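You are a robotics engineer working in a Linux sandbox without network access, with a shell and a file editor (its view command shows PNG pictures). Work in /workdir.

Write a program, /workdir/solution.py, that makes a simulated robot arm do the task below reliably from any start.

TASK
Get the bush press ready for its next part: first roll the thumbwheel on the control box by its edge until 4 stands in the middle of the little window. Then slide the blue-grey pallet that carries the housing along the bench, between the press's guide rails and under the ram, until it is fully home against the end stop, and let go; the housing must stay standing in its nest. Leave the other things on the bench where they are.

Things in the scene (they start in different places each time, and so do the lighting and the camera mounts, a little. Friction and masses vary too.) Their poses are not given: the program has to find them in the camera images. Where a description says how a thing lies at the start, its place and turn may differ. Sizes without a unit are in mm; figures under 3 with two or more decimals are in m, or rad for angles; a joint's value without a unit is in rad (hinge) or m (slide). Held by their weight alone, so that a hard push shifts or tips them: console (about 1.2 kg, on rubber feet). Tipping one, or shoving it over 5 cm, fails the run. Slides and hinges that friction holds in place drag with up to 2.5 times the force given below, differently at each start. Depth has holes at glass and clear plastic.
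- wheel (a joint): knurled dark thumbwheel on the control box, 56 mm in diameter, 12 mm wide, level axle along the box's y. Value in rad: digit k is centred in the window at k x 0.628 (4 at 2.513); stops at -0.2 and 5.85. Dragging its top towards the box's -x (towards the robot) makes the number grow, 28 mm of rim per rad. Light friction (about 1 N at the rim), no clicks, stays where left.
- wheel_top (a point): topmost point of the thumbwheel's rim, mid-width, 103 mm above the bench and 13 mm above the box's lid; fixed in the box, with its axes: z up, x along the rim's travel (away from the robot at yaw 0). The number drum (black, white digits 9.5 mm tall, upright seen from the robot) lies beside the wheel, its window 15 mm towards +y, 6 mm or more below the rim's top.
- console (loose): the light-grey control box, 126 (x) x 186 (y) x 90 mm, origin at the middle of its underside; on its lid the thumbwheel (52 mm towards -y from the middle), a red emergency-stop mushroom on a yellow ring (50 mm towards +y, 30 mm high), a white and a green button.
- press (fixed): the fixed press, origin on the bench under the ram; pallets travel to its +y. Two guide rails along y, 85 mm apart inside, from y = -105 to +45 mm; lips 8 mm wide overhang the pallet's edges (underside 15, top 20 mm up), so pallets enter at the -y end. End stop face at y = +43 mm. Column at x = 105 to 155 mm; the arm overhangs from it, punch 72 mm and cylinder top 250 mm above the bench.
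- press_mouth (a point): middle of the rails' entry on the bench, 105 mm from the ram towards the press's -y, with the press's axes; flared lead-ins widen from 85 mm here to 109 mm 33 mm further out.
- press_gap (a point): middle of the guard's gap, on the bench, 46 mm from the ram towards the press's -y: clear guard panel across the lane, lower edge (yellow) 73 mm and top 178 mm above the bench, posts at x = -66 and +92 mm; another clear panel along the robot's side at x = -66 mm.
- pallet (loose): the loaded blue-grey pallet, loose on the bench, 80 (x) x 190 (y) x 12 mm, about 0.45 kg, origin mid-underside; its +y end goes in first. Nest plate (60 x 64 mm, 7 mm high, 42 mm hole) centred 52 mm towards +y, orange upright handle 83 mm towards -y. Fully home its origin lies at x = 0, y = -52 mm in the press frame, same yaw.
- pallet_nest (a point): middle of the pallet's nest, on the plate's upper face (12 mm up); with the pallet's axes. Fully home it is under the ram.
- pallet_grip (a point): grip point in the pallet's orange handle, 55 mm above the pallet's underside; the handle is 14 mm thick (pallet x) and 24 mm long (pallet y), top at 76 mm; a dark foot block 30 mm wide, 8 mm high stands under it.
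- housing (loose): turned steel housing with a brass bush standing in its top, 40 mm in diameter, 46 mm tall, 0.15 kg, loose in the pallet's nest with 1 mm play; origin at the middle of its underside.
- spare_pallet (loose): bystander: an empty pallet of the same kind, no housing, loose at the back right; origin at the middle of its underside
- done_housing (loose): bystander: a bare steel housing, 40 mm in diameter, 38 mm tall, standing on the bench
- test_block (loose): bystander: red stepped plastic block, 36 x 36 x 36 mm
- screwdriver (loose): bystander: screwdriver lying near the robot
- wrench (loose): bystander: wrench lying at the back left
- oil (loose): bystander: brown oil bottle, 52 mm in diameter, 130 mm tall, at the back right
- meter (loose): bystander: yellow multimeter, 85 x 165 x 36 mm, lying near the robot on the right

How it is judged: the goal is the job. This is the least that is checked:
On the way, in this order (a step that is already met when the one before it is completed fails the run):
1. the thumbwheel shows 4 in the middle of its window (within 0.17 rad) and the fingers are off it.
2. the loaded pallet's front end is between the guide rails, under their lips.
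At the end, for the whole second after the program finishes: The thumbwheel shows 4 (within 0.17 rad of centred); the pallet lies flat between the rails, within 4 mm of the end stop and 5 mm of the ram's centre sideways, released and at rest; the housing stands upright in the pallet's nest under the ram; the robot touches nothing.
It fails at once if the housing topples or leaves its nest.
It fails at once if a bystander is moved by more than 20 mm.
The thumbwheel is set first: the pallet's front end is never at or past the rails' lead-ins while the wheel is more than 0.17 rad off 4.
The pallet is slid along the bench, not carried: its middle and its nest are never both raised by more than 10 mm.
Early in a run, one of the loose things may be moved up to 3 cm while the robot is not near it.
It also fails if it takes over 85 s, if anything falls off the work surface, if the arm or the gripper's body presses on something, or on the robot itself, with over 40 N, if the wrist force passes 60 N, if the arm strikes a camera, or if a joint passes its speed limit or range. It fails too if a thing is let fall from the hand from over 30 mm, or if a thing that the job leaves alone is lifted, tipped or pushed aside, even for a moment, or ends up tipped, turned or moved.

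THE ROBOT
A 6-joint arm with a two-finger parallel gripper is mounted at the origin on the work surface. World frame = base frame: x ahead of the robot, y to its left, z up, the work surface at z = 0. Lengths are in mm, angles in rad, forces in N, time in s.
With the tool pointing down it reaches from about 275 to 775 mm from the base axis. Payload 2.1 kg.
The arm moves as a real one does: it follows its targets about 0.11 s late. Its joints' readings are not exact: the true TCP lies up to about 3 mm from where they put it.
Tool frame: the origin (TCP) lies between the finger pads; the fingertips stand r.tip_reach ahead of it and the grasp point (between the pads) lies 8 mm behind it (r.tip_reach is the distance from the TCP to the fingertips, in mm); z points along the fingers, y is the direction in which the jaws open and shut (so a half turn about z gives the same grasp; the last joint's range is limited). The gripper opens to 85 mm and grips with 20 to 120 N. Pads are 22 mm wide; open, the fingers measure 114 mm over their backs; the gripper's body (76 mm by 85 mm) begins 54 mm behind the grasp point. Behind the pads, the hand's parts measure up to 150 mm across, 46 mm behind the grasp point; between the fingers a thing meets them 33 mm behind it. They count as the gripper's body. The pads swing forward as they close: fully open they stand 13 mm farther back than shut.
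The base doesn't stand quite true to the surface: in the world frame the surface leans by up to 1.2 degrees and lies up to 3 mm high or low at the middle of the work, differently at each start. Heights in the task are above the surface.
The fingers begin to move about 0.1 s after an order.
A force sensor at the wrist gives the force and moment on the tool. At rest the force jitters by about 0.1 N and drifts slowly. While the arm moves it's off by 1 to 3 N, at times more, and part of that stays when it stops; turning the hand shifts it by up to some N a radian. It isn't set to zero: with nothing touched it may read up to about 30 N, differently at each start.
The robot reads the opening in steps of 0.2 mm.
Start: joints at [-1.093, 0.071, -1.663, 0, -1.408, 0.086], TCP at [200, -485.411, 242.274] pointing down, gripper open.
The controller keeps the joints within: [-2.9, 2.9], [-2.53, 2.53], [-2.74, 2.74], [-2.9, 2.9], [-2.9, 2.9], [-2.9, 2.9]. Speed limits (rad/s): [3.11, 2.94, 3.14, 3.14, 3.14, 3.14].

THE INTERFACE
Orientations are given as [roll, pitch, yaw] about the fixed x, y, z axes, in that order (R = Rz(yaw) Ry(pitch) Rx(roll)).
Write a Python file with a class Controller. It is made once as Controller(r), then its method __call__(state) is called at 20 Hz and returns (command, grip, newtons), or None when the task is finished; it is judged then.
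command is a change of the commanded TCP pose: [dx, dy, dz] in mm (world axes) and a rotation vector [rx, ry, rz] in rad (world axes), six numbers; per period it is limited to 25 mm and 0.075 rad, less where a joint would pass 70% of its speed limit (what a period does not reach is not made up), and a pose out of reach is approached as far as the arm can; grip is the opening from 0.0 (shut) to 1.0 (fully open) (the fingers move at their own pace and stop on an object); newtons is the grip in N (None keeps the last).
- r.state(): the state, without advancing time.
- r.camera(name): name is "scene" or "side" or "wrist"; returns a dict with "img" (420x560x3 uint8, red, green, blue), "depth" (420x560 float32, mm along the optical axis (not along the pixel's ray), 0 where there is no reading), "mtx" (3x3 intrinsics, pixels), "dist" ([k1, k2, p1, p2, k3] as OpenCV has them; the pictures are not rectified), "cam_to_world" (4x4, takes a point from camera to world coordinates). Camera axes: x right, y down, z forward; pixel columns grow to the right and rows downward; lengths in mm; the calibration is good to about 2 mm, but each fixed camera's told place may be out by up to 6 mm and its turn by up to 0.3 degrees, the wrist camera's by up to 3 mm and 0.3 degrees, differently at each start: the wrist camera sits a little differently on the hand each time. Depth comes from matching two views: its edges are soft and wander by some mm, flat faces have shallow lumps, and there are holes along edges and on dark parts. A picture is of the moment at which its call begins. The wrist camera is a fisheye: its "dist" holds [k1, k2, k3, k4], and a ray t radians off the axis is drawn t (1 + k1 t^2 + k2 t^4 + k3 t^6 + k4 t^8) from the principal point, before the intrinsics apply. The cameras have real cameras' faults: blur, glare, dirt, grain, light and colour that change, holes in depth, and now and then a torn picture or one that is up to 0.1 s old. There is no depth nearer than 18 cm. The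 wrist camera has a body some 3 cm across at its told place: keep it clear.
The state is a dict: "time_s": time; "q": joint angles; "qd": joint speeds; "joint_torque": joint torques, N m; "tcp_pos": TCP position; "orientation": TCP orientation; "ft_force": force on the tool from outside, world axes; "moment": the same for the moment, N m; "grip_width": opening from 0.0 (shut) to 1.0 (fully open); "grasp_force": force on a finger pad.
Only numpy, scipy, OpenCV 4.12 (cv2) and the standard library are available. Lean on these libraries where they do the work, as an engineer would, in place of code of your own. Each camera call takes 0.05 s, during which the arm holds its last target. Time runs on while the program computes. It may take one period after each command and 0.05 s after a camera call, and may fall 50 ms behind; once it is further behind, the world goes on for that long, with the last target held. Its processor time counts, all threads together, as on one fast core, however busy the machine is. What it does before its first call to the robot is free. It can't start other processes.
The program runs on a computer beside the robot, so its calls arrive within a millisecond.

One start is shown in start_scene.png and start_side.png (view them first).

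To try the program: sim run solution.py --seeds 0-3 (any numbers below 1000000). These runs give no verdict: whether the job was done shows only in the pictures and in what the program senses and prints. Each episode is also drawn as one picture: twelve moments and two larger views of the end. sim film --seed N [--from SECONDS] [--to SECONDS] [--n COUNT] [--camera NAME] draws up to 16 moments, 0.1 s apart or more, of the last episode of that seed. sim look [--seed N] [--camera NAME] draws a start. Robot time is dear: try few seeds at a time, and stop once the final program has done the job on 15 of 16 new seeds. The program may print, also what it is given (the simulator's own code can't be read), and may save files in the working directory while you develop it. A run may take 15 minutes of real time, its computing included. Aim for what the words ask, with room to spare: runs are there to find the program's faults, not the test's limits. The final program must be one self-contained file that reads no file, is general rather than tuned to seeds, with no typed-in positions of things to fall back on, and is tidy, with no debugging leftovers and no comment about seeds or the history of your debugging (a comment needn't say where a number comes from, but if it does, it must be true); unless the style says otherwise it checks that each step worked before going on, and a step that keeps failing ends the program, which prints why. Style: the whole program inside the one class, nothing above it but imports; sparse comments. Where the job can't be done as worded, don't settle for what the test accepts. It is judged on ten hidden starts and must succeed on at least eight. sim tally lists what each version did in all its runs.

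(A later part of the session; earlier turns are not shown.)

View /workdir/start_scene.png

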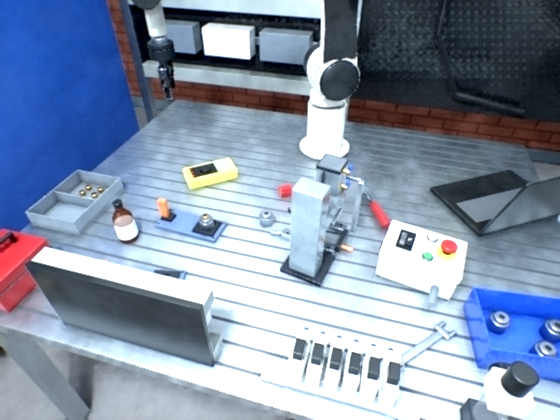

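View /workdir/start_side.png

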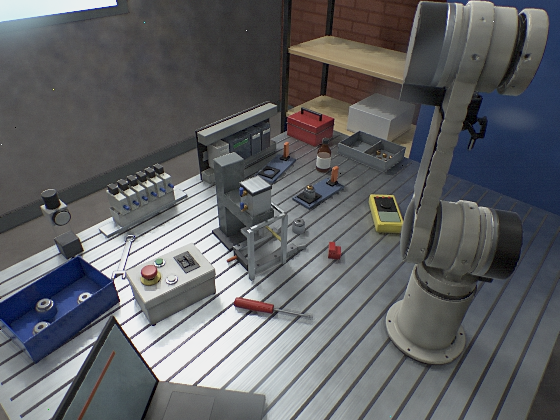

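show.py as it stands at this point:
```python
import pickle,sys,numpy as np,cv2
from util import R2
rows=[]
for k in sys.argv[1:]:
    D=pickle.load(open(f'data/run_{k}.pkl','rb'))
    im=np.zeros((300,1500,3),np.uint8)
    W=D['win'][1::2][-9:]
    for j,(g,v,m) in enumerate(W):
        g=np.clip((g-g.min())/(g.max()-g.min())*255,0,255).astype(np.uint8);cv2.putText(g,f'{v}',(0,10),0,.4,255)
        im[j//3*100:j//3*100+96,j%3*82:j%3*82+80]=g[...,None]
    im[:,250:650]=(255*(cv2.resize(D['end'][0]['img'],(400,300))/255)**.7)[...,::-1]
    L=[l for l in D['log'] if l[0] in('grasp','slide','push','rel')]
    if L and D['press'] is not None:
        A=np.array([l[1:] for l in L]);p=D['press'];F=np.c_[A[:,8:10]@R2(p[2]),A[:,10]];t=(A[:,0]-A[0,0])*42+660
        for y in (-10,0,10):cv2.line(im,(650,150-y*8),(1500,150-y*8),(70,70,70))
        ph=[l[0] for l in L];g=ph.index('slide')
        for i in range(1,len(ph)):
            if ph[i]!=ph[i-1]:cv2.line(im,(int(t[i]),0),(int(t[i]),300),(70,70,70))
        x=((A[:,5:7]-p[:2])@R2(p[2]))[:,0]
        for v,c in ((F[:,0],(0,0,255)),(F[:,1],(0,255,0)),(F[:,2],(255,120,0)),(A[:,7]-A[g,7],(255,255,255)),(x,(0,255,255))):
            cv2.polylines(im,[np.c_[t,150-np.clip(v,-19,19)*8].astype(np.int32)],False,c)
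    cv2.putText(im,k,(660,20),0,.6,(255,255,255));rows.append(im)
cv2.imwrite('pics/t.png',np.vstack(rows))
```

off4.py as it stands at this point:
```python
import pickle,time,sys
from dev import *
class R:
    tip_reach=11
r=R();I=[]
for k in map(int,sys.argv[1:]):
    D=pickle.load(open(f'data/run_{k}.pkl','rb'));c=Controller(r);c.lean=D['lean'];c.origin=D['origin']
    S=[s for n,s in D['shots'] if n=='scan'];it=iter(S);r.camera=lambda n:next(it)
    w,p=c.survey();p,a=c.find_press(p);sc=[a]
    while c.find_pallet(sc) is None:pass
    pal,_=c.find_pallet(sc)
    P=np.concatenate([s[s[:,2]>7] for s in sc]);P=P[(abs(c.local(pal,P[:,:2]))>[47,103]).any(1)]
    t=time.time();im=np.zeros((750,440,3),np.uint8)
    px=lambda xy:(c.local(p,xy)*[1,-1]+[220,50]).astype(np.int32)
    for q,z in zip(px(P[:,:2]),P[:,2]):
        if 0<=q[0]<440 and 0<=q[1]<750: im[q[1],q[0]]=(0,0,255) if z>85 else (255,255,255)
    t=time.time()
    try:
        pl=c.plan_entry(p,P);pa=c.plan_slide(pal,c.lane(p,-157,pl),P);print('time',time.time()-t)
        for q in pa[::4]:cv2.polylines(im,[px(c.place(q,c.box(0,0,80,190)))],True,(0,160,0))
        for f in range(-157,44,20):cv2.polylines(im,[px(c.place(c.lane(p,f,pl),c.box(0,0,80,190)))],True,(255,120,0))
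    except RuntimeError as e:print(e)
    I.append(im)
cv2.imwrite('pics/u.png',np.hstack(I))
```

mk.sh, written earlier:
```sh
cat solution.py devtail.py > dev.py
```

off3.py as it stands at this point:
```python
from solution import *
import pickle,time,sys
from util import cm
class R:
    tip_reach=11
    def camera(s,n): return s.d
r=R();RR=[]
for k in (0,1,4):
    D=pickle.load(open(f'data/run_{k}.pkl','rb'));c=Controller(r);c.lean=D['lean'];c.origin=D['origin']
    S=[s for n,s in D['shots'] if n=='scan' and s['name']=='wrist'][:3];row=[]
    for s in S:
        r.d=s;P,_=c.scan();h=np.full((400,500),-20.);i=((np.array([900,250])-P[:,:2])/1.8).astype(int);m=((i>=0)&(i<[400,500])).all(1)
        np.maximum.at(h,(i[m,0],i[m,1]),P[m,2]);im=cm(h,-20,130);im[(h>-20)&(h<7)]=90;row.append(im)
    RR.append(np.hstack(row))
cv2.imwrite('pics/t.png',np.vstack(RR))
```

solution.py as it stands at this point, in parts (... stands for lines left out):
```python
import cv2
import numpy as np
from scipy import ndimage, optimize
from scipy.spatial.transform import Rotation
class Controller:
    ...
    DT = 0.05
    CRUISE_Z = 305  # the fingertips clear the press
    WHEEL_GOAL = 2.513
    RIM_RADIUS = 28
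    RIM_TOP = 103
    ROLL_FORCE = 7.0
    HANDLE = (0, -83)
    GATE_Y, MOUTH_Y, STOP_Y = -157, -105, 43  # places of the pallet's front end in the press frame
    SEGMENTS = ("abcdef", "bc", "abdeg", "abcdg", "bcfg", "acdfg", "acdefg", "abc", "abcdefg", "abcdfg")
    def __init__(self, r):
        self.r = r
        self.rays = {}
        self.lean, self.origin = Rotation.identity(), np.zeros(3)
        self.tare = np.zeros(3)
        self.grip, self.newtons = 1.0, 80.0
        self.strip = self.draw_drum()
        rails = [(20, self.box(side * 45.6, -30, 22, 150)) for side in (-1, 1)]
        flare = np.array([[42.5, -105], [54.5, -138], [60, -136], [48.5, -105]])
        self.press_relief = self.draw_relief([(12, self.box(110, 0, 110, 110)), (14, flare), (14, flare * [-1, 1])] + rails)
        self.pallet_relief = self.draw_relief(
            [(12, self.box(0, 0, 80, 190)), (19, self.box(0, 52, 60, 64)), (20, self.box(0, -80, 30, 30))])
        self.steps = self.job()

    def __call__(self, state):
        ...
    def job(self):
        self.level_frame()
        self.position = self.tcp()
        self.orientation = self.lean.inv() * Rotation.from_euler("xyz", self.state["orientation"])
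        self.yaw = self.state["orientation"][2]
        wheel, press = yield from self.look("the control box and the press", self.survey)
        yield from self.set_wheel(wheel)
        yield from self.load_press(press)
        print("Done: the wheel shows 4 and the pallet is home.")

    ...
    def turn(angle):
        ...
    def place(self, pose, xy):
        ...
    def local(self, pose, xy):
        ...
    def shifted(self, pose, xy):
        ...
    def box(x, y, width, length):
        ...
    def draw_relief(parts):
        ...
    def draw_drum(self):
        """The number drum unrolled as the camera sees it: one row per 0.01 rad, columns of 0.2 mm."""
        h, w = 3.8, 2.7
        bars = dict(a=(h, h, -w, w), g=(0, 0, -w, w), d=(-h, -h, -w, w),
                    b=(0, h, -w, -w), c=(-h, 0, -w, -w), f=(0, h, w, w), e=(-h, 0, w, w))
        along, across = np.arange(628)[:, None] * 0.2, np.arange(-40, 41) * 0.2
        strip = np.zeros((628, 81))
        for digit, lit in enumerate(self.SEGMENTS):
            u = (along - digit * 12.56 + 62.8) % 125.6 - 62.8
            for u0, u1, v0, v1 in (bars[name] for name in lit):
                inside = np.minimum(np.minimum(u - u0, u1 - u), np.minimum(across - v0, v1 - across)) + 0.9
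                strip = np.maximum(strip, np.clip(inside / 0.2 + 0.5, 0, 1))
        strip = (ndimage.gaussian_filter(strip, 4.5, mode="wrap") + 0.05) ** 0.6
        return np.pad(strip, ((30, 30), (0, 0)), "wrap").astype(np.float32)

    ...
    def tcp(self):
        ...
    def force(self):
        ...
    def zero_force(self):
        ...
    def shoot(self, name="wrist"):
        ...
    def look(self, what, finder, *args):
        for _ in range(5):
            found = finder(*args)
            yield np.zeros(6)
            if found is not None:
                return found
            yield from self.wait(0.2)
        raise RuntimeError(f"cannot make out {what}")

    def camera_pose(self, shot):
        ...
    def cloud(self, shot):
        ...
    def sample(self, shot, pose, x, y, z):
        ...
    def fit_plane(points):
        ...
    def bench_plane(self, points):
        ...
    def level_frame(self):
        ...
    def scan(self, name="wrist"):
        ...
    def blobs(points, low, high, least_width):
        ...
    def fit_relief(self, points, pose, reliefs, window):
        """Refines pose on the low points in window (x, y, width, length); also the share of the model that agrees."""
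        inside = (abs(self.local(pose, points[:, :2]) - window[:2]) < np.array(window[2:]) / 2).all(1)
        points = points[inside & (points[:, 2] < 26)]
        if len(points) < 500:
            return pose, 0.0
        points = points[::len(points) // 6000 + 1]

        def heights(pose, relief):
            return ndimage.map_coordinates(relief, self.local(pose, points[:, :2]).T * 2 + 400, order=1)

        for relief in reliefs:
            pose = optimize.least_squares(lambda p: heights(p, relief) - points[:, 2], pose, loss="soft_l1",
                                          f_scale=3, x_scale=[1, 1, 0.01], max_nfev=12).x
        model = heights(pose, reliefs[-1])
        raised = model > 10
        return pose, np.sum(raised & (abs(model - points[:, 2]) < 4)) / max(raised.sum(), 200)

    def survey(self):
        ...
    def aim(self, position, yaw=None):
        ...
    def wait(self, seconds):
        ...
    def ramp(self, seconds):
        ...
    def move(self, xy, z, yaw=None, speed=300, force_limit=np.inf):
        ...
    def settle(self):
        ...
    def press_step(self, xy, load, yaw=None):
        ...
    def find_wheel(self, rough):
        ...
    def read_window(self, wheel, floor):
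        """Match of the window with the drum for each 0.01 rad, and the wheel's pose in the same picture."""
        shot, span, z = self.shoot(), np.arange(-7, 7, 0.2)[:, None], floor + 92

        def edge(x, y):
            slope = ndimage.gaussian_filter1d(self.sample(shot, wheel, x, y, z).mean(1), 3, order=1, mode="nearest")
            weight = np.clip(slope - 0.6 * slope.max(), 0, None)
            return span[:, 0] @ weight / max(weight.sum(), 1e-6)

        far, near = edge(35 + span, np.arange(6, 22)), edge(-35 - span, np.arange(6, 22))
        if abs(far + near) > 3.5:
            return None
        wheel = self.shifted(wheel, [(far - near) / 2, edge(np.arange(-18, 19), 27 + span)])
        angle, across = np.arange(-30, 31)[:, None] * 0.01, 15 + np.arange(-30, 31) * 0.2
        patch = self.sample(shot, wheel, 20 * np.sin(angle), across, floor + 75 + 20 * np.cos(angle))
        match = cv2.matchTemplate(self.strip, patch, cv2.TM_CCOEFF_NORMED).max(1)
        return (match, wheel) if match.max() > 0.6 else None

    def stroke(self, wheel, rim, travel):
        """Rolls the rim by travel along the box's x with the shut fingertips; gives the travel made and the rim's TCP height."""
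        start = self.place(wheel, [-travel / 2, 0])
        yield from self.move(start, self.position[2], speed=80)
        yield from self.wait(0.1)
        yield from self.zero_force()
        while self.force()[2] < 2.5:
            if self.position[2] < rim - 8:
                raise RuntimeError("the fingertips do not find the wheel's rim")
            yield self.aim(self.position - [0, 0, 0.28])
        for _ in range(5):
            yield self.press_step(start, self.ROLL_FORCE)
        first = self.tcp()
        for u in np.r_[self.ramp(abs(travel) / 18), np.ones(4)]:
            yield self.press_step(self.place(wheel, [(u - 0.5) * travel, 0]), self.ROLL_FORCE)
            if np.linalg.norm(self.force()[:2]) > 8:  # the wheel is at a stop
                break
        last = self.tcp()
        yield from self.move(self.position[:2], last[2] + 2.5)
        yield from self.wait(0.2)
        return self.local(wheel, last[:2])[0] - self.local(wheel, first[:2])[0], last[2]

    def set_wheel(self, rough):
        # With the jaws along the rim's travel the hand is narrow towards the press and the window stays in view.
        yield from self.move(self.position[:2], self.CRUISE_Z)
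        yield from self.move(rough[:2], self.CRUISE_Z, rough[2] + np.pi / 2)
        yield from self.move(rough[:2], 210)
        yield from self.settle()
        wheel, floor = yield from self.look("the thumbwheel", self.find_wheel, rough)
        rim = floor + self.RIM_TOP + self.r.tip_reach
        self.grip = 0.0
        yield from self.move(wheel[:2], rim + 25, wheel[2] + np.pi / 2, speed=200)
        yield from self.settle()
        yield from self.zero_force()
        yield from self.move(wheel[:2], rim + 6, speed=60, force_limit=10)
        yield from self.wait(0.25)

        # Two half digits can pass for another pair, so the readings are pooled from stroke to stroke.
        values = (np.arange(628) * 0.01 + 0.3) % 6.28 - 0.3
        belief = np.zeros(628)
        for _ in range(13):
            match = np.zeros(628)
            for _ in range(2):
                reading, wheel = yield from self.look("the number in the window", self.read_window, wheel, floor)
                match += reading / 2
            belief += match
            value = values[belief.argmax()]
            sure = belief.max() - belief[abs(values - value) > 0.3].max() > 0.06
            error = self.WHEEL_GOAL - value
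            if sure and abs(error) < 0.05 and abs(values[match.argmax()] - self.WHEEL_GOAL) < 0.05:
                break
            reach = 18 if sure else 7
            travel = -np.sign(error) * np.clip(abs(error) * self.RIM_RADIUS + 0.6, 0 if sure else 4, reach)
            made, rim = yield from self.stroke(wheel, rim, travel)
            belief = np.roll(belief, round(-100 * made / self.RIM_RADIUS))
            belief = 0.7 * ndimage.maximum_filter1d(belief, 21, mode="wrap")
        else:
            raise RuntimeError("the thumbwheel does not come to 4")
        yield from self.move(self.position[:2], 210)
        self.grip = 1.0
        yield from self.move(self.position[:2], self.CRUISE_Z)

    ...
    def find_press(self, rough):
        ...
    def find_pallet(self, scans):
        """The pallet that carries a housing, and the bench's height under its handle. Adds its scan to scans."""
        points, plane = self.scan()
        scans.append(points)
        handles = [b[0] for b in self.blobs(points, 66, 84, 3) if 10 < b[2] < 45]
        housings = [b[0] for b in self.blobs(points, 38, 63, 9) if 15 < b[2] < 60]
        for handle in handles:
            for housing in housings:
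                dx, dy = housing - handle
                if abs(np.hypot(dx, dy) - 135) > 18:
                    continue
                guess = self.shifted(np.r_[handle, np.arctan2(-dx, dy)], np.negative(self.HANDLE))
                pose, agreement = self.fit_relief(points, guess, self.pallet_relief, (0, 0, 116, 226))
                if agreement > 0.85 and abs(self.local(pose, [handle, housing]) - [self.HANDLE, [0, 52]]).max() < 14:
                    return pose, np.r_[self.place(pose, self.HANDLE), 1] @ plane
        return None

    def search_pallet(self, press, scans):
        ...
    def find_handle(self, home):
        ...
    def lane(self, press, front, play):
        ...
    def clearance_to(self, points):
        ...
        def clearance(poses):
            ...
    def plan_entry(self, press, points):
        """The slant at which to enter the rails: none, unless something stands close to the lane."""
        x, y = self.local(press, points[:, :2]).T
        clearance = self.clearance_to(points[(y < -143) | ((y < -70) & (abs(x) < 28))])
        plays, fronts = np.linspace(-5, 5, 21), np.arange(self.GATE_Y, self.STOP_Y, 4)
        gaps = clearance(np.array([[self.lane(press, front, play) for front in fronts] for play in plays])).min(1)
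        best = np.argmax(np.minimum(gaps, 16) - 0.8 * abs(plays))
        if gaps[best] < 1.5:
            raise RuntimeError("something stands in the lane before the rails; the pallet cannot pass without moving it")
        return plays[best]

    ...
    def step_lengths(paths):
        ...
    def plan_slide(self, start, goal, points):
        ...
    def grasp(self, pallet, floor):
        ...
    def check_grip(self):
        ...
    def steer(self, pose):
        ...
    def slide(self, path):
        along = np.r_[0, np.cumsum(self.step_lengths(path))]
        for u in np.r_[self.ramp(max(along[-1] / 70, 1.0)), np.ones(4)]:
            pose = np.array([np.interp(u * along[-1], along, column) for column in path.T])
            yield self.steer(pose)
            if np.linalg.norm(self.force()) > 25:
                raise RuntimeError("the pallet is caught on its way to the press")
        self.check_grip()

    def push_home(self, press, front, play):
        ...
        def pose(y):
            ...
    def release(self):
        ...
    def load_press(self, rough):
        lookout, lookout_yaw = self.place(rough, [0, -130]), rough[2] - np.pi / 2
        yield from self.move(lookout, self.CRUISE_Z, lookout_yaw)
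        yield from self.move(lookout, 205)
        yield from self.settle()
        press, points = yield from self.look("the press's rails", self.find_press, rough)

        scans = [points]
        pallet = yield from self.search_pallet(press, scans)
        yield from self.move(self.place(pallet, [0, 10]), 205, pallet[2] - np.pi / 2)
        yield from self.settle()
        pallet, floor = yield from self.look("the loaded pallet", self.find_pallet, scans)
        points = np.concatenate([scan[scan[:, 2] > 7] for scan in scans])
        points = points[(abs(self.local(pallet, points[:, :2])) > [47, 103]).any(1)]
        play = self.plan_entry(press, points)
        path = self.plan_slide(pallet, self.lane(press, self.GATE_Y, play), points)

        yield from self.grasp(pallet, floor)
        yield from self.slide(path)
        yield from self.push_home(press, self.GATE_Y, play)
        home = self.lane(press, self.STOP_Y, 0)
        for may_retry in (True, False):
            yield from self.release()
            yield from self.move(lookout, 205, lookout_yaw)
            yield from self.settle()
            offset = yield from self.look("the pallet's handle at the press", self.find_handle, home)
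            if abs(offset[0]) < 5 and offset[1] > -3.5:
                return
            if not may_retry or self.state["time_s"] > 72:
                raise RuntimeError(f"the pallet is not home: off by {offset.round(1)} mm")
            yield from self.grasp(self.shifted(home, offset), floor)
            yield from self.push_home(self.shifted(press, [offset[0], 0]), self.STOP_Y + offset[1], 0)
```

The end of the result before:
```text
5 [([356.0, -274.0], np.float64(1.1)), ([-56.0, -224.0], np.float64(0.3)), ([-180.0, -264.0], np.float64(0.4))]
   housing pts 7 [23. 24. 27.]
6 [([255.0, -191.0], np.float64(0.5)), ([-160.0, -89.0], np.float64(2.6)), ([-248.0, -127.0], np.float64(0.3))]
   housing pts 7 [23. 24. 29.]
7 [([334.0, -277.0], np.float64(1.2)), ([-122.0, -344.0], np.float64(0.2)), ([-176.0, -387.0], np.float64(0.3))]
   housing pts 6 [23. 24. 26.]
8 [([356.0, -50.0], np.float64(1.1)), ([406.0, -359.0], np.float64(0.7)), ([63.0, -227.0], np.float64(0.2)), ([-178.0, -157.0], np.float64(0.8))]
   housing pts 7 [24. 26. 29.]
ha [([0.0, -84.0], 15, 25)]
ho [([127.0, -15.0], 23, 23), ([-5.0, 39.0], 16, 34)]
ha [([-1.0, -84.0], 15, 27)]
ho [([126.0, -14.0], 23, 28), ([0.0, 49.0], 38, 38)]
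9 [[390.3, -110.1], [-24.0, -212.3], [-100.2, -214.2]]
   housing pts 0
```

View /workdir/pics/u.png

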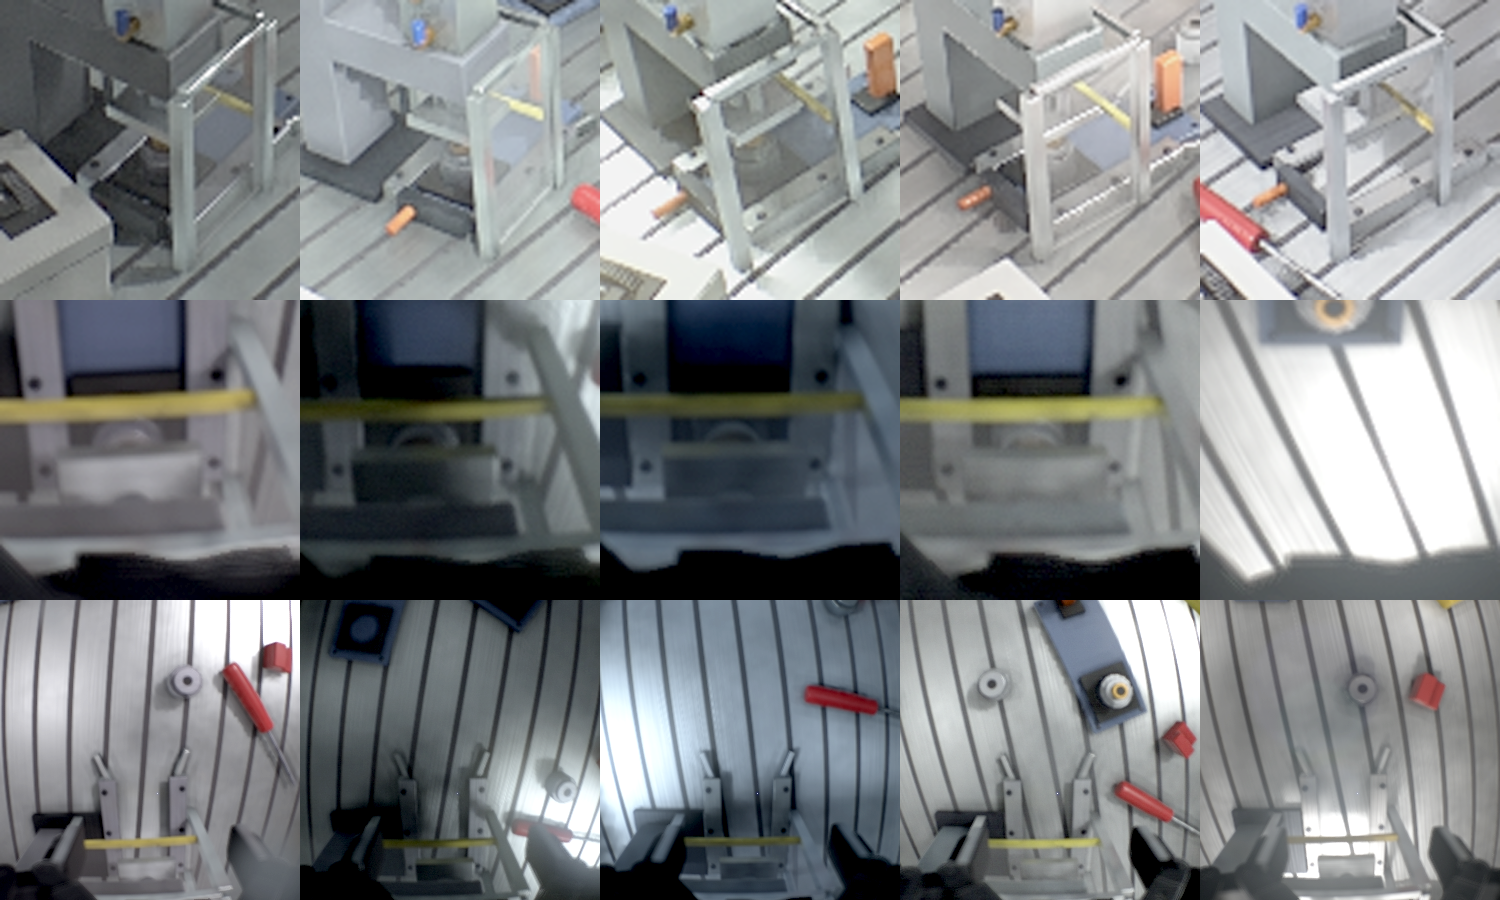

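```bash
cd /workdir; python3 - <<'E'
s=open('solution.py').read()
s=s.replace('''        """The number drum unrolled as the camera sees it: one row per 0.01 rad, columns of 0.2 mm."""''','''        """The window as the camera would see it at each 0.01 rad, with a few sideways shifts."""''')
s=s.replace('''        return np.pad(strip, ((30, 30), (0, 0)), "wrap").astype(np.float32)
''','''        strip = np.pad(strip, ((32, 32), (0, 0)), "wrap").astype(np.float32)
        return self.flatten(np.lib.stride_tricks.sliding_window_view(strip, (65, 61))[:, 4:17:2, ::2, ::2])

    @staticmethod
    def flatten(patches):
        """Patches as unit vectors, with their brightness and its slope (glare) taken out."""
        rows, columns = np.indices(patches.shape[-2:]).reshape(2, -1)
        slopes = np.linalg.qr(np.c_[np.ones(len(rows)), rows, columns])[0].astype(np.float32)
        vectors = patches.reshape(*patches.shape[:-2], -1)
        vectors = vectors - vectors @ slopes @ slopes.T
        return vectors / (np.linalg.norm(vectors, axis=-1, keepdims=True) + 1e-6)
''')
s=s.replace("self.strip = self.draw_drum()","self.windows = self.draw_drum()")
s=s.replace("np.arange(-30, 31)[:, None] * 0.01, 15 + np.arange(-30, 31) * 0.2","np.arange(-16, 17)[:, None] * 0.02, 15 + np.arange(-15, 16) * 0.4")
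s=s.replace("cv2.matchTemplate(self.strip, patch, cv2.TM_CCOEFF_NORMED).max(1)","(self.windows @ self.flatten(patch)).max(1)")
s=s.replace('''        for _ in range(5):
            found = finder(*args)
            yield np.zeros(6)
            if found is not None:
                return found
            yield from self.wait(0.2)
''','''        """Calls finder until it gives a result, stepping aside in between to dodge glare and dirt."""
        here = np.r_[self.position[:2], self.yaw]
        for aside in (0, 0, 22, -22, 40, -40):
            if aside:
                yield from self.move(self.place(here, [0, aside]), self.position[2], speed=150)
                yield from self.settle()
            found = finder(*args)
            yield np.zeros(6)
            if found is not None:
                return found
''')
s=s.replace(".max() < 14:",".max() < 17:")
s=s.replace('''            if np.linalg.norm(self.force()) > 25:
''','''            if np.linalg.norm(self.force()[:2]) > 18 or abs(self.force()[2]) > 40:
''')
s=s.replace("max(along[-1] / 70, 1.0)","max(along[-1] / 55, 1.0)")
open('solution.py','w').write(s)
E
cat > ev.py <<'E'
import pickle
src=open('solution.py').read()
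class R: tip_reach=11
truth={0:[1.2,1.4,1.99,2.51],5:[.17,.4,.61,1.24,1.85,2.46,2.52],6:[.98,1.6,2.22,2.52],7:[1.37,1.61,2.25,2.49],8:[1.66,1.88,2.07,2.51],9:[.48,.68,1.32,1.95,2.53],2:[1.28,1.9,2.53]}
for sig,gam in ((4.5,.6),(3.5,.6),(3.5,.4),(4.5,.45),(5.5,.6),(4.5,.9)):
    g={};exec(src.replace('strip, 4.5, mode="wrap") + 0.05) ** 0.6',f'strip, {sig}, mode="wrap") + 0.05) ** {gam}'),g);c=g['Controller'](R());np=g['np'];cv2=g['cv2']
    out=[]
    for k,T in truth.items():
        W=pickle.load(open(f'data/run_{k}.pkl','rb'))['win']
        for (im,_,_),t in zip(W[1::2],T):
            a=np.arange(-16,17)[:,None]*.02;y=15+np.arange(-15,16)*.4
            I,J=np.broadcast_arrays((12-20*np.sin(a))/.25,(25-y)/.25)
            m=(c.windows@c.flatten(cv2.remap(im,J.astype('f'),I.astype('f'),1))).max(1);near=abs(np.arange(628)/100-t)<.3
            out.append((m[near].max(),m[near].max()-m[~near].max(),np.argmax(m*near)/100-t))
    o=np.array(out);print(sig,gam,o.mean(0).round(3),np.sort(o[:,0])[:3].round(2),np.sort(o[:,1])[:8].round(3))
E
python3 ev.py
```

```text
4.5 0.6 [0.932 0.102 0.001] [0.82 0.86 0.86] [-0.04  -0.029 -0.009  0.009  0.02   0.028  0.03   0.036]
3.5 0.6 [0.914 0.101 0.003] [0.77 0.85 0.85] [-0.038 -0.028 -0.004  0.001  0.017  0.025  0.033  0.034]
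3.5 0.4 [0.921 0.102 0.002] [0.78 0.86 0.86] [-0.041 -0.033 -0.004  0.002  0.018  0.025  0.031  0.033]
4.5 0.45 [0.933 0.102 0.001] [0.82 0.86 0.86] [-0.043 -0.032 -0.009  0.011  0.02   0.028  0.028  0.035]
5.5 0.6 [0.933 0.1   0.001] [0.84 0.85 0.85] [-0.054 -0.021 -0.019  0.02   0.021  0.022  0.029  0.037]
4.5 0.9 [0.924 0.099 0.001] [0.8  0.85 0.85] [-0.033 -0.022 -0.01   0.005  0.019  0.027  0.033  0.037]
```

```bash
cd /workdir; cat > ev2.py <<'E'
import pickle,numpy as np,cv2
from solution import Controller
class R: tip_reach=11
truth={0:[1.2,1.4,1.99,2.51],5:[.17,.4,.61,1.24,1.85,2.46,2.52],6:[.98,1.6,2.22,2.52],7:[1.37,1.61,2.25,2.49],8:[1.66,1.88,2.07,2.51],9:[.48,.68,1.32,1.95,2.53],2:[1.28,1.9,2.53]}
raw=[];f=Controller.flatten;Controller.flatten=staticmethod(lambda p:raw.append(p));Controller(R());raw=raw[0]
u=np.linspace(-1,1,33)[:,None].astype('f');I_=[]
for name,gains,cut in (('plain',[1],0),('cut2',[1],2),('cut4',[1],4),('slope',[1,1+.5*u,1-.5*u],0),('fade',[1-.5*u*u],0),('fade4',[1-.7*u**4],0),('both',[(1-.4*u*u)*(1+g*u) for g in(-.4,0,.4)],0)):
    sl=slice(cut,33-cut);T_=np.concatenate([f(((raw-.166)*g)[...,sl,:]) for g in gains],1);out=[]
    for k,T in truth.items():
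        W=pickle.load(open(f'data/run_{k}.pkl','rb'))['win']
        for (im,_,_),t in zip(W[1::2],T):
            a=np.arange(-16,17)[:,None]*.02;y=15+np.arange(-15,16)*.4
            I,J=np.broadcast_arrays((12-20*np.sin(a))/.25,(25-y)/.25);p=cv2.remap(im,J.astype('f'),I.astype('f'),1)
            m=(T_@f(p[sl])).max(1);near=abs(np.arange(628)/100-t)<.3
            out.append((m[near].max(),m[near].max()-m[~near].max(),np.argmax(m*near)/100-t))
            if name=='plain' and out[-1][0]<.92:I_.append(np.vstack([cv2.resize(cv2.normalize(np.array(x),None,0,255,32).astype(np.uint8)[::-1,::-1],None,fx=5,fy=5) for x in (p,raw[np.argmax(m*near),3])]))
    o=np.array(out);print(name,o.mean(0).round(3),np.sort(o[:,0])[:3].round(2),np.sort(o[:,1])[:8].round(3))
cv2.imwrite('pics/u.png',np.hstack(I_))
E
python3 ev2.py
```

View /workdir/pics/u.png

```text
plain [0.932 0.102 0.001] [0.82 0.86 0.86] [-0.04  -0.029 -0.009  0.009  0.02   0.028  0.03   0.036]
cut2 [0.953 0.11  0.002] [0.91 0.91 0.92] [0.001 0.004 0.005 0.022 0.027 0.027 0.029 0.04 ]
cut4 [0.964 0.095 0.002] [0.92 0.95 0.95] [-0.001  0.007  0.009  0.016  0.023  0.032  0.036  0.037]
slope [0.934 0.087 0.002] [0.83 0.86 0.86] [-0.059 -0.04  -0.009  0.006  0.009  0.02   0.028  0.036]
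fade [0.953 0.091 0.   ] [0.9  0.91 0.92] [0.003 0.012 0.013 0.018 0.024 0.031 0.033 0.034]
fade4 [0.952 0.095 0.001] [0.9  0.92 0.93] [0.008 0.01  0.017 0.022 0.023 0.026 0.028 0.038]
both [0.956 0.086 0.001] [0.91 0.92 0.92] [-0.007  0.008  0.013  0.016  0.023  0.027  0.032  0.041]
```

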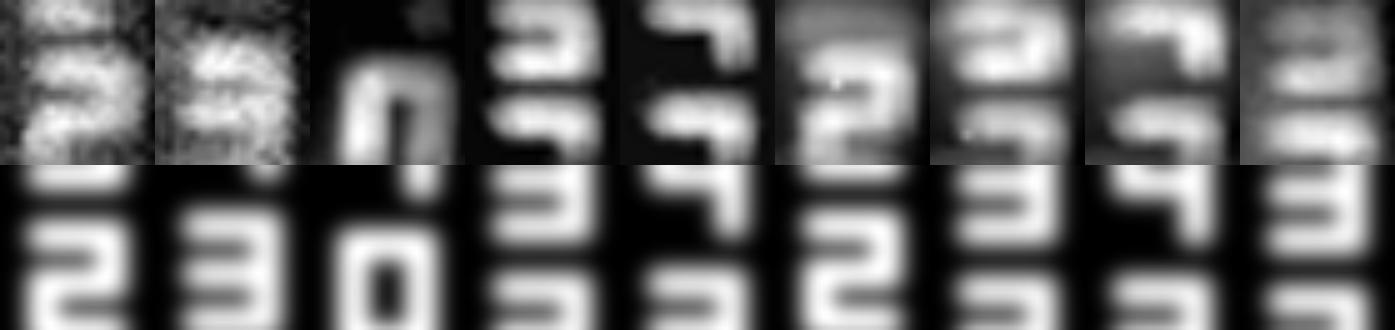

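```bash
cd /workdir; python3 - <<'E'
s=open('solution.py').read()
s=s.replace("((32, 32), (0, 0))","((28, 28), (0, 0))").replace("(65, 61)","(57, 61)").replace("np.arange(-16, 17)[:, None]","np.arange(-14, 15)[:, None]")
s=s.replace('''        print("Done: the wheel shows 4 and the pallet is home.")
''','')
s=s.replace('''            raise RuntimeError("the thumbwheel does not come to 4")
''','''            raise RuntimeError("the thumbwheel does not come to 4")
        print(f"The wheel shows 4, {-error:+.2f} rad from the middle.")
''')
s=s.replace('''            if abs(offset[0]) < 5 and offset[1] > -3.5:
''','''            if abs(offset[0]) < 5 and offset[1] > -3.5:
                print(f"The pallet is home, its handle {offset.round(1)} mm from the nominal place.")
''')
s=s.replace('''        return plays[best]
''','''        print(f"The lane is clear by {gaps[best]:.0f} mm, using {abs(plays[best]):.1f} mm of the rails' play.")
        return plays[best]
''')
s=s.replace('''        """Rolls the rim by travel along the box's x with the shut fingertips; gives the travel made and the rim's TCP height."""''','''        """Rolls the rim along the box's x with the shut fingertips; gives the travel made and the contact height."""''')
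s=s.replace('''        """Refines pose on the low points in window (x, y, width, length); also the share of the model that agrees."""''','''        """Refines pose on the low points in window (x, y, width, length); also gives the share that agrees."""''')
open('solution.py','w').write(s)
E
sh mk.sh; python3 - <<'E'
import pickle,numpy as np
from solution import Controller
class R: tip_reach=11
r=R();c=Controller(r);D=pickle.load(open('data/sw_3.pkl','rb'));c.lean=D['lean'];c.origin=D['origin']
for k,n,sh,x in D['shots']:
    r.camera=lambda n:sh;m,_=c.read_window(D['w'],D['fl']);i=m.argmax();print(i/100,round(m[i]-m[abs(np.arange(628)-i)>30].max(),2),end=' | ')
E
sim run solution.py --seeds 100-103
```

```text
0.97 0.12 | 1.0 0.17 | 1.15 0.09 | 1.29 0.07 | 1.42 0.05 | 1.49 0.04 | 1.51 0.04 | 1.68 0.03 | 1.83 0.03 | 1.97 0.04 | 2.03 0.11 | 2.06 0.11 | 2.21 0.11 | 2.38 0.17 | 2.52 0.23 | 2.57 0.23 | 2.61 0.17 | 2.77 0.06 | 2.93 0.1 | 3.06 0.03 | 3.12 0.04 | 3.16 0.04 | 3.3 0.03 | 3.46 0.04 | 3.61 0.02 | 3.68 0.02 | 3.71 0.03 | 3.84 0.03 | 3.98 0.08 | 4.12 0.02 | 4.19 0.0 | 0.46 0.01 | 4.39 0.13 | 4.53 0.16 | 4.68 0.15 | 4.75 0.06 | 4.79 0.03 | 4.95 0.03 | 5.08 0.04 | seed 100: ran (42.83 s, 0.12 s of it while the program computed)
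  peaks (forces smoothed over 0.04 s; joint_speed as a share of its limit): {'wrist_N': 13.26, 'joint_speed': 0.33}
  printed:
    The wheel shows 4, -0.01 rad from the middle.
    The lane is clear by 101 mm, using 0.0 mm of the rails' play.
    The pallet is home, its handle [ 0.8 -1.3] mm from the nominal place.
seed 101: ran (43.88 s, 0.07 s of it while the program computed)
  peaks (forces smoothed over 0.04 s; joint_speed as a share of its limit): {'wrist_N': 11.77, 'joint_speed': 0.3}
  printed:
    The wheel shows 4, -0.00 rad from the middle.
    The lane is clear by 52 mm, using 0.0 mm of the rails' play.
    The pallet is home, its handle [ 0.4 -1.9] mm from the nominal place.
seed 102: ran (46.76 s, 0.16 s of it while the program computed)
  peaks (forces smoothed over 0.04 s; joint_speed as a share of its limit): {'wrist_N': 11.82, 'joint_speed': 0.31}
  printed:
    The wheel shows 4, -0.03 rad from the middle.
    The lane is clear by 64 mm, using 0.0 mm of the rails' play.
    The pallet is home, its handle [ 0.6 -0.8] mm from the nominal place.
seed 103: ran (45.56 s, 0.21 s of it while the program computed)
  peaks (forces smoothed over 0.04 s; joint_speed as a share of its limit): {'wrist_N': 13.28, 'joint_speed': 0.31}
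  printed:
    The wheel shows 4, -0.03 rad from the middle.
    The lane is clear by 13 mm, using 5.0 mm of the rails' play.
    The pallet is home, its handle [ 1.  -1.2] mm from the nominal place.
seed 100 drawn, picture: /workdir/pics/film_31_100.png
seed 101 drawn, picture: /workdir/pics/film_31_101.png
seed 102 drawn, picture: /workdir/pics/film_31_102.png
seed 103 drawn, picture: /workdir/pics/film_31_103.png
4 run
```

```bash
cd /workdir; sim run solution.py --seeds 104-109 | grep -v drawn
```

View /workdir/pics/film_31_103.png

```text
seed 104: ran (46.27 s, 0.12 s of it while the program computed)
  peaks (forces smoothed over 0.04 s; joint_speed as a share of its limit): {'wrist_N': 13.29, 'joint_speed': 0.4}
  printed:
    The wheel shows 4, -0.00 rad from the middle.
    The lane is clear by 81 mm, using 0.0 mm of the rails' play.
    The pallet is home, its handle [ 0.9 -1. ] mm from the nominal place.
seed 105: ran (43.93 s, 0.07 s of it while the program computed)
  peaks (forces smoothed over 0.04 s; joint_speed as a share of its limit): {'wrist_N': 11.83, 'joint_speed': 0.31}
  printed:
    The wheel shows 4, -0.00 rad from the middle.
    The lane is clear by 48 mm, using 0.0 mm of the rails' play.
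    The pallet is home, its handle [-1.9 -2. ] mm from the nominal place.
seed 106: ran (50.63 s, 0.08 s of it while the program computed)
  peaks (forces smoothed over 0.04 s; joint_speed as a share of its limit): {'wrist_N': 12.39, 'joint_speed': 0.33}
  printed:
    The wheel shows 4, -0.01 rad from the middle.
    The lane is clear by 25 mm, using 0.0 mm of the rails' play.
    The pallet is home, its handle [ 1.  -1.3] mm from the nominal place.
seed 107: ran (30.84 s, 0.14 s of it while the program computed)
  peaks (forces smoothed over 0.04 s; joint_speed as a share of its limit): {'wrist_N': 11.11, 'joint_speed': 0.33}
  printed:
    The wheel shows 4, -0.00 rad from the middle.
    Stopped: something stands in the lane before the rails; the pallet cannot pass without moving it
seed 108: ran (46.15 s, 0.1 s of it while the program computed)
  peaks (forces smoothed over 0.04 s; joint_speed as a share of its limit): {'wrist_N': 12.53, 'joint_speed': 0.35}
  printed:
    The wheel shows 4, -0.00 rad from the middle.
    The lane is clear by 21 mm, using 0.0 mm of the rails' play.
    The pallet is home, its handle [ 1.5 -1.4] mm from the nominal place.
seed 109: ran (49.94 s, 0.14 s of it while the program computed)
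  peaks (forces smoothed over 0.04 s; joint_speed as a share of its limit): {'wrist_N': 22.28, 'joint_speed': 0.35}
  printed:
    The wheel shows 4, -0.00 rad from the middle.
    The lane is clear by 14 mm, using 5.0 mm of the rails' play.
    The pallet is home, its handle [-0.8 -1.6] mm from the nominal place.
6 run
```

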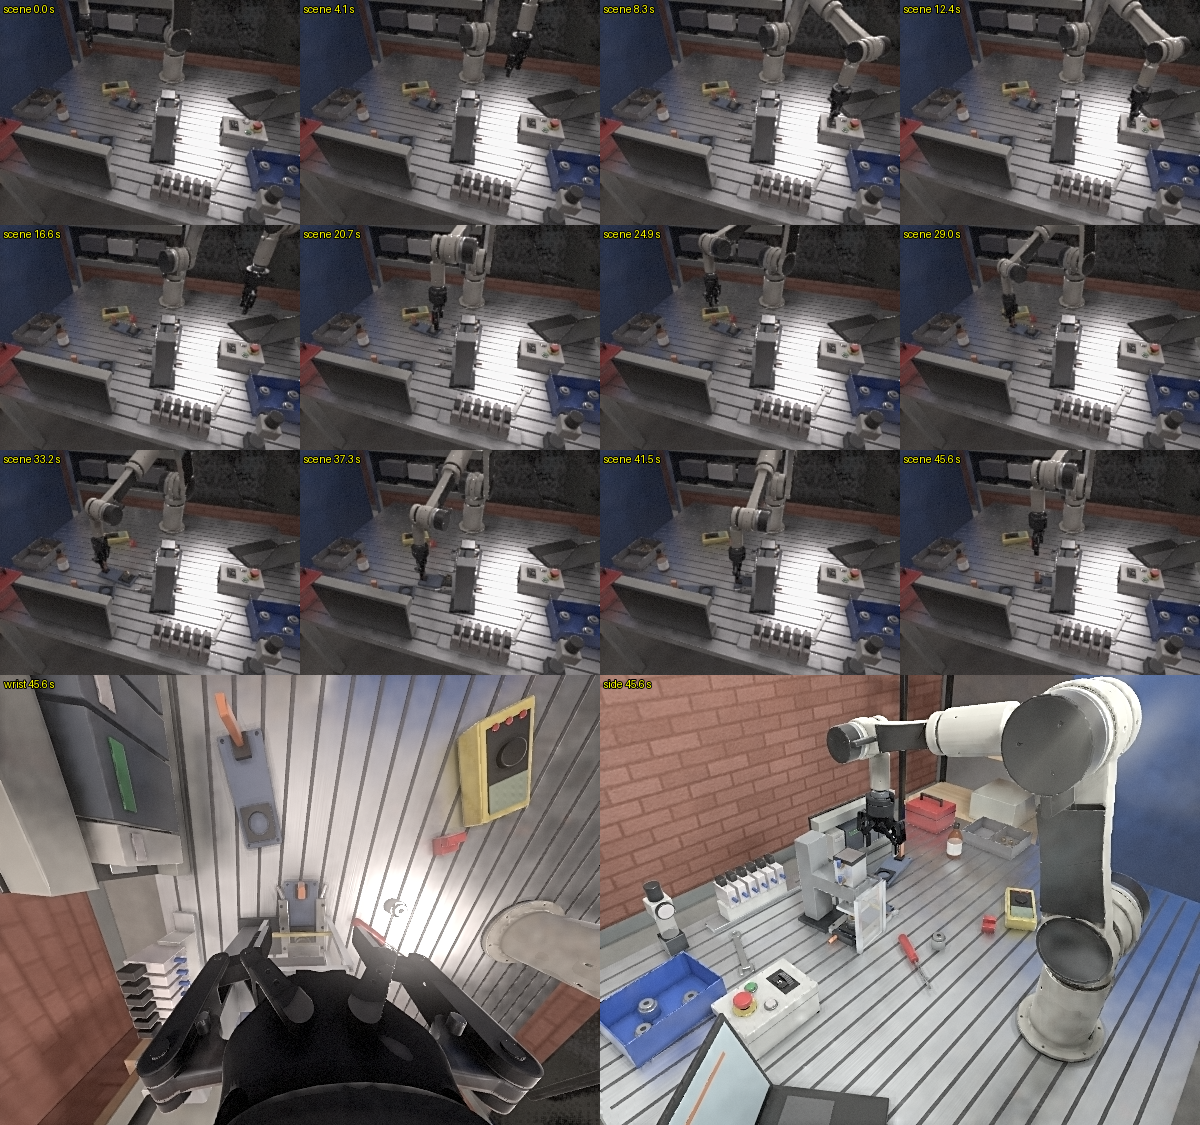

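```bash
cd /workdir; for s in 107 109; do sim run dev.py --seeds $s; done; python3 show.py 10 11; OMP_NUM_THREADS=1 python3 off4.py 10 11 >/dev/null; cp pics/u.png pics/v.png; python3 chk.py 11
```

View /workdir/pics/t.png

View /workdir/pics/v.png

```text
seed 107: ran (30.99 s, 0.14 s of it while the program computed)
  peaks (forces smoothed over 0.04 s; joint_speed as a share of its limit): {'wrist_N': 11.11, 'joint_speed': 0.33}
  printed:
    wheel (array([-15.5, -22.2]), np.float64(1.5))
    [0.29 0.91/0.84] [0.29 0.91/0.85] stroke -18.0 -17.4 dz 0.6 t 11.1
    [0.9 0.91/0.70] [0.9 0.92/0.70] stroke -18.0 -17.5 dz -0.0 t 14.5
    [1.51 0.94/0.90] [1.51 0.93/0.89] stroke -18.0 -17.5 dz -0.0 t 17.9
    [2.11 0.93/0.81] [2.11 0.94/0.83] stroke -11.9 -11.3 dz 0.2 t 20.9
    [2.51 0.93/0.71] [2.51 0.93/0.72] The wheel shows 4, -0.00 rad from the middle.
    fit [661.558, 31.381, 0.096] 0.9; fit [785.612, -380.417, -1.729] 0.38; fit [484.496, -208.074, -0.295] 0.96; fit [782.819, -335.963, -1.021] 0.53; fit [781.771, -347.098, -1.261] 0.36; fit [791.436, -364.579, -1.458] 0.35; fit [484.8, -207.891, -0.294] 0.98; 
    play None gaps [-0.5, -0.5]Stopped: something stands in the lane before the rails; the pallet cannot pass without moving it
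    saved 10
seed 107 drawn, picture: /workdir/pics/film_38_107.png
1 run
seed 109: ran (50.11 s, 0.16 s of it while the program computed)
  peaks (forces smoothed over 0.04 s; joint_speed as a share of its limit): {'wrist_N': 22.46, 'joint_speed': 0.35}
  printed:
    wheel (array([-12.2,  -9. ]), np.float64(4.1))
    [0.96 0.85/0.76] [0.96 0.86/0.76] stroke -18.0 -17.1 dz -0.3 t 12.2
    [1.55 0.83/0.79] [1.55 0.84/0.78] stroke -18.0 -17.3 dz -0.0 t 15.7
    [2.15 0.77/0.67] [2.15 0.82/0.71] stroke -10.8 -10.1 dz 0.0 t 18.6
    [2.51 0.90/0.65] [2.51 0.91/0.67] The wheel shows 4, -0.00 rad from the middle.
    fit [514.2, 168.065, -0.07] 0.89; fit [782.417, -369.283, -1.878] 0.41; fit [459.497, -209.037, 0.283] 0.97; fit [895.129, -184.027, -0.004] 0.31; fit [460.183, -210.111, 0.282] 0.97; The lane is clear by 14 mm, using 5.0 mm of the rails' play.
    
    play 5.0 gaps [5.6, 14.1]
    start in gate frame [ -91. -111.] 0.06 bend [26.26 28.59  0.2 ] gap 17.2
    grasped 13.0 [ 0.5 -0.8  1.9] 31.0
    home tcp [   1.8 -135.3] 46.2
    handle [-0.76637996 -1.69639439]
    The pallet is home, its handle [-0.8 -1.7] mm from the nominal place.
    saved 11
seed 109 drawn, picture: /workdir/pics/film_39_109.png
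1 run
11 [([374.0, -217.0], np.float64(1.6)), ([-66.0, -208.0], np.float64(0.3)), ([-143.0, -311.0], np.float64(0.1))]
   housing pts 6 [22. 23. 24.]
```

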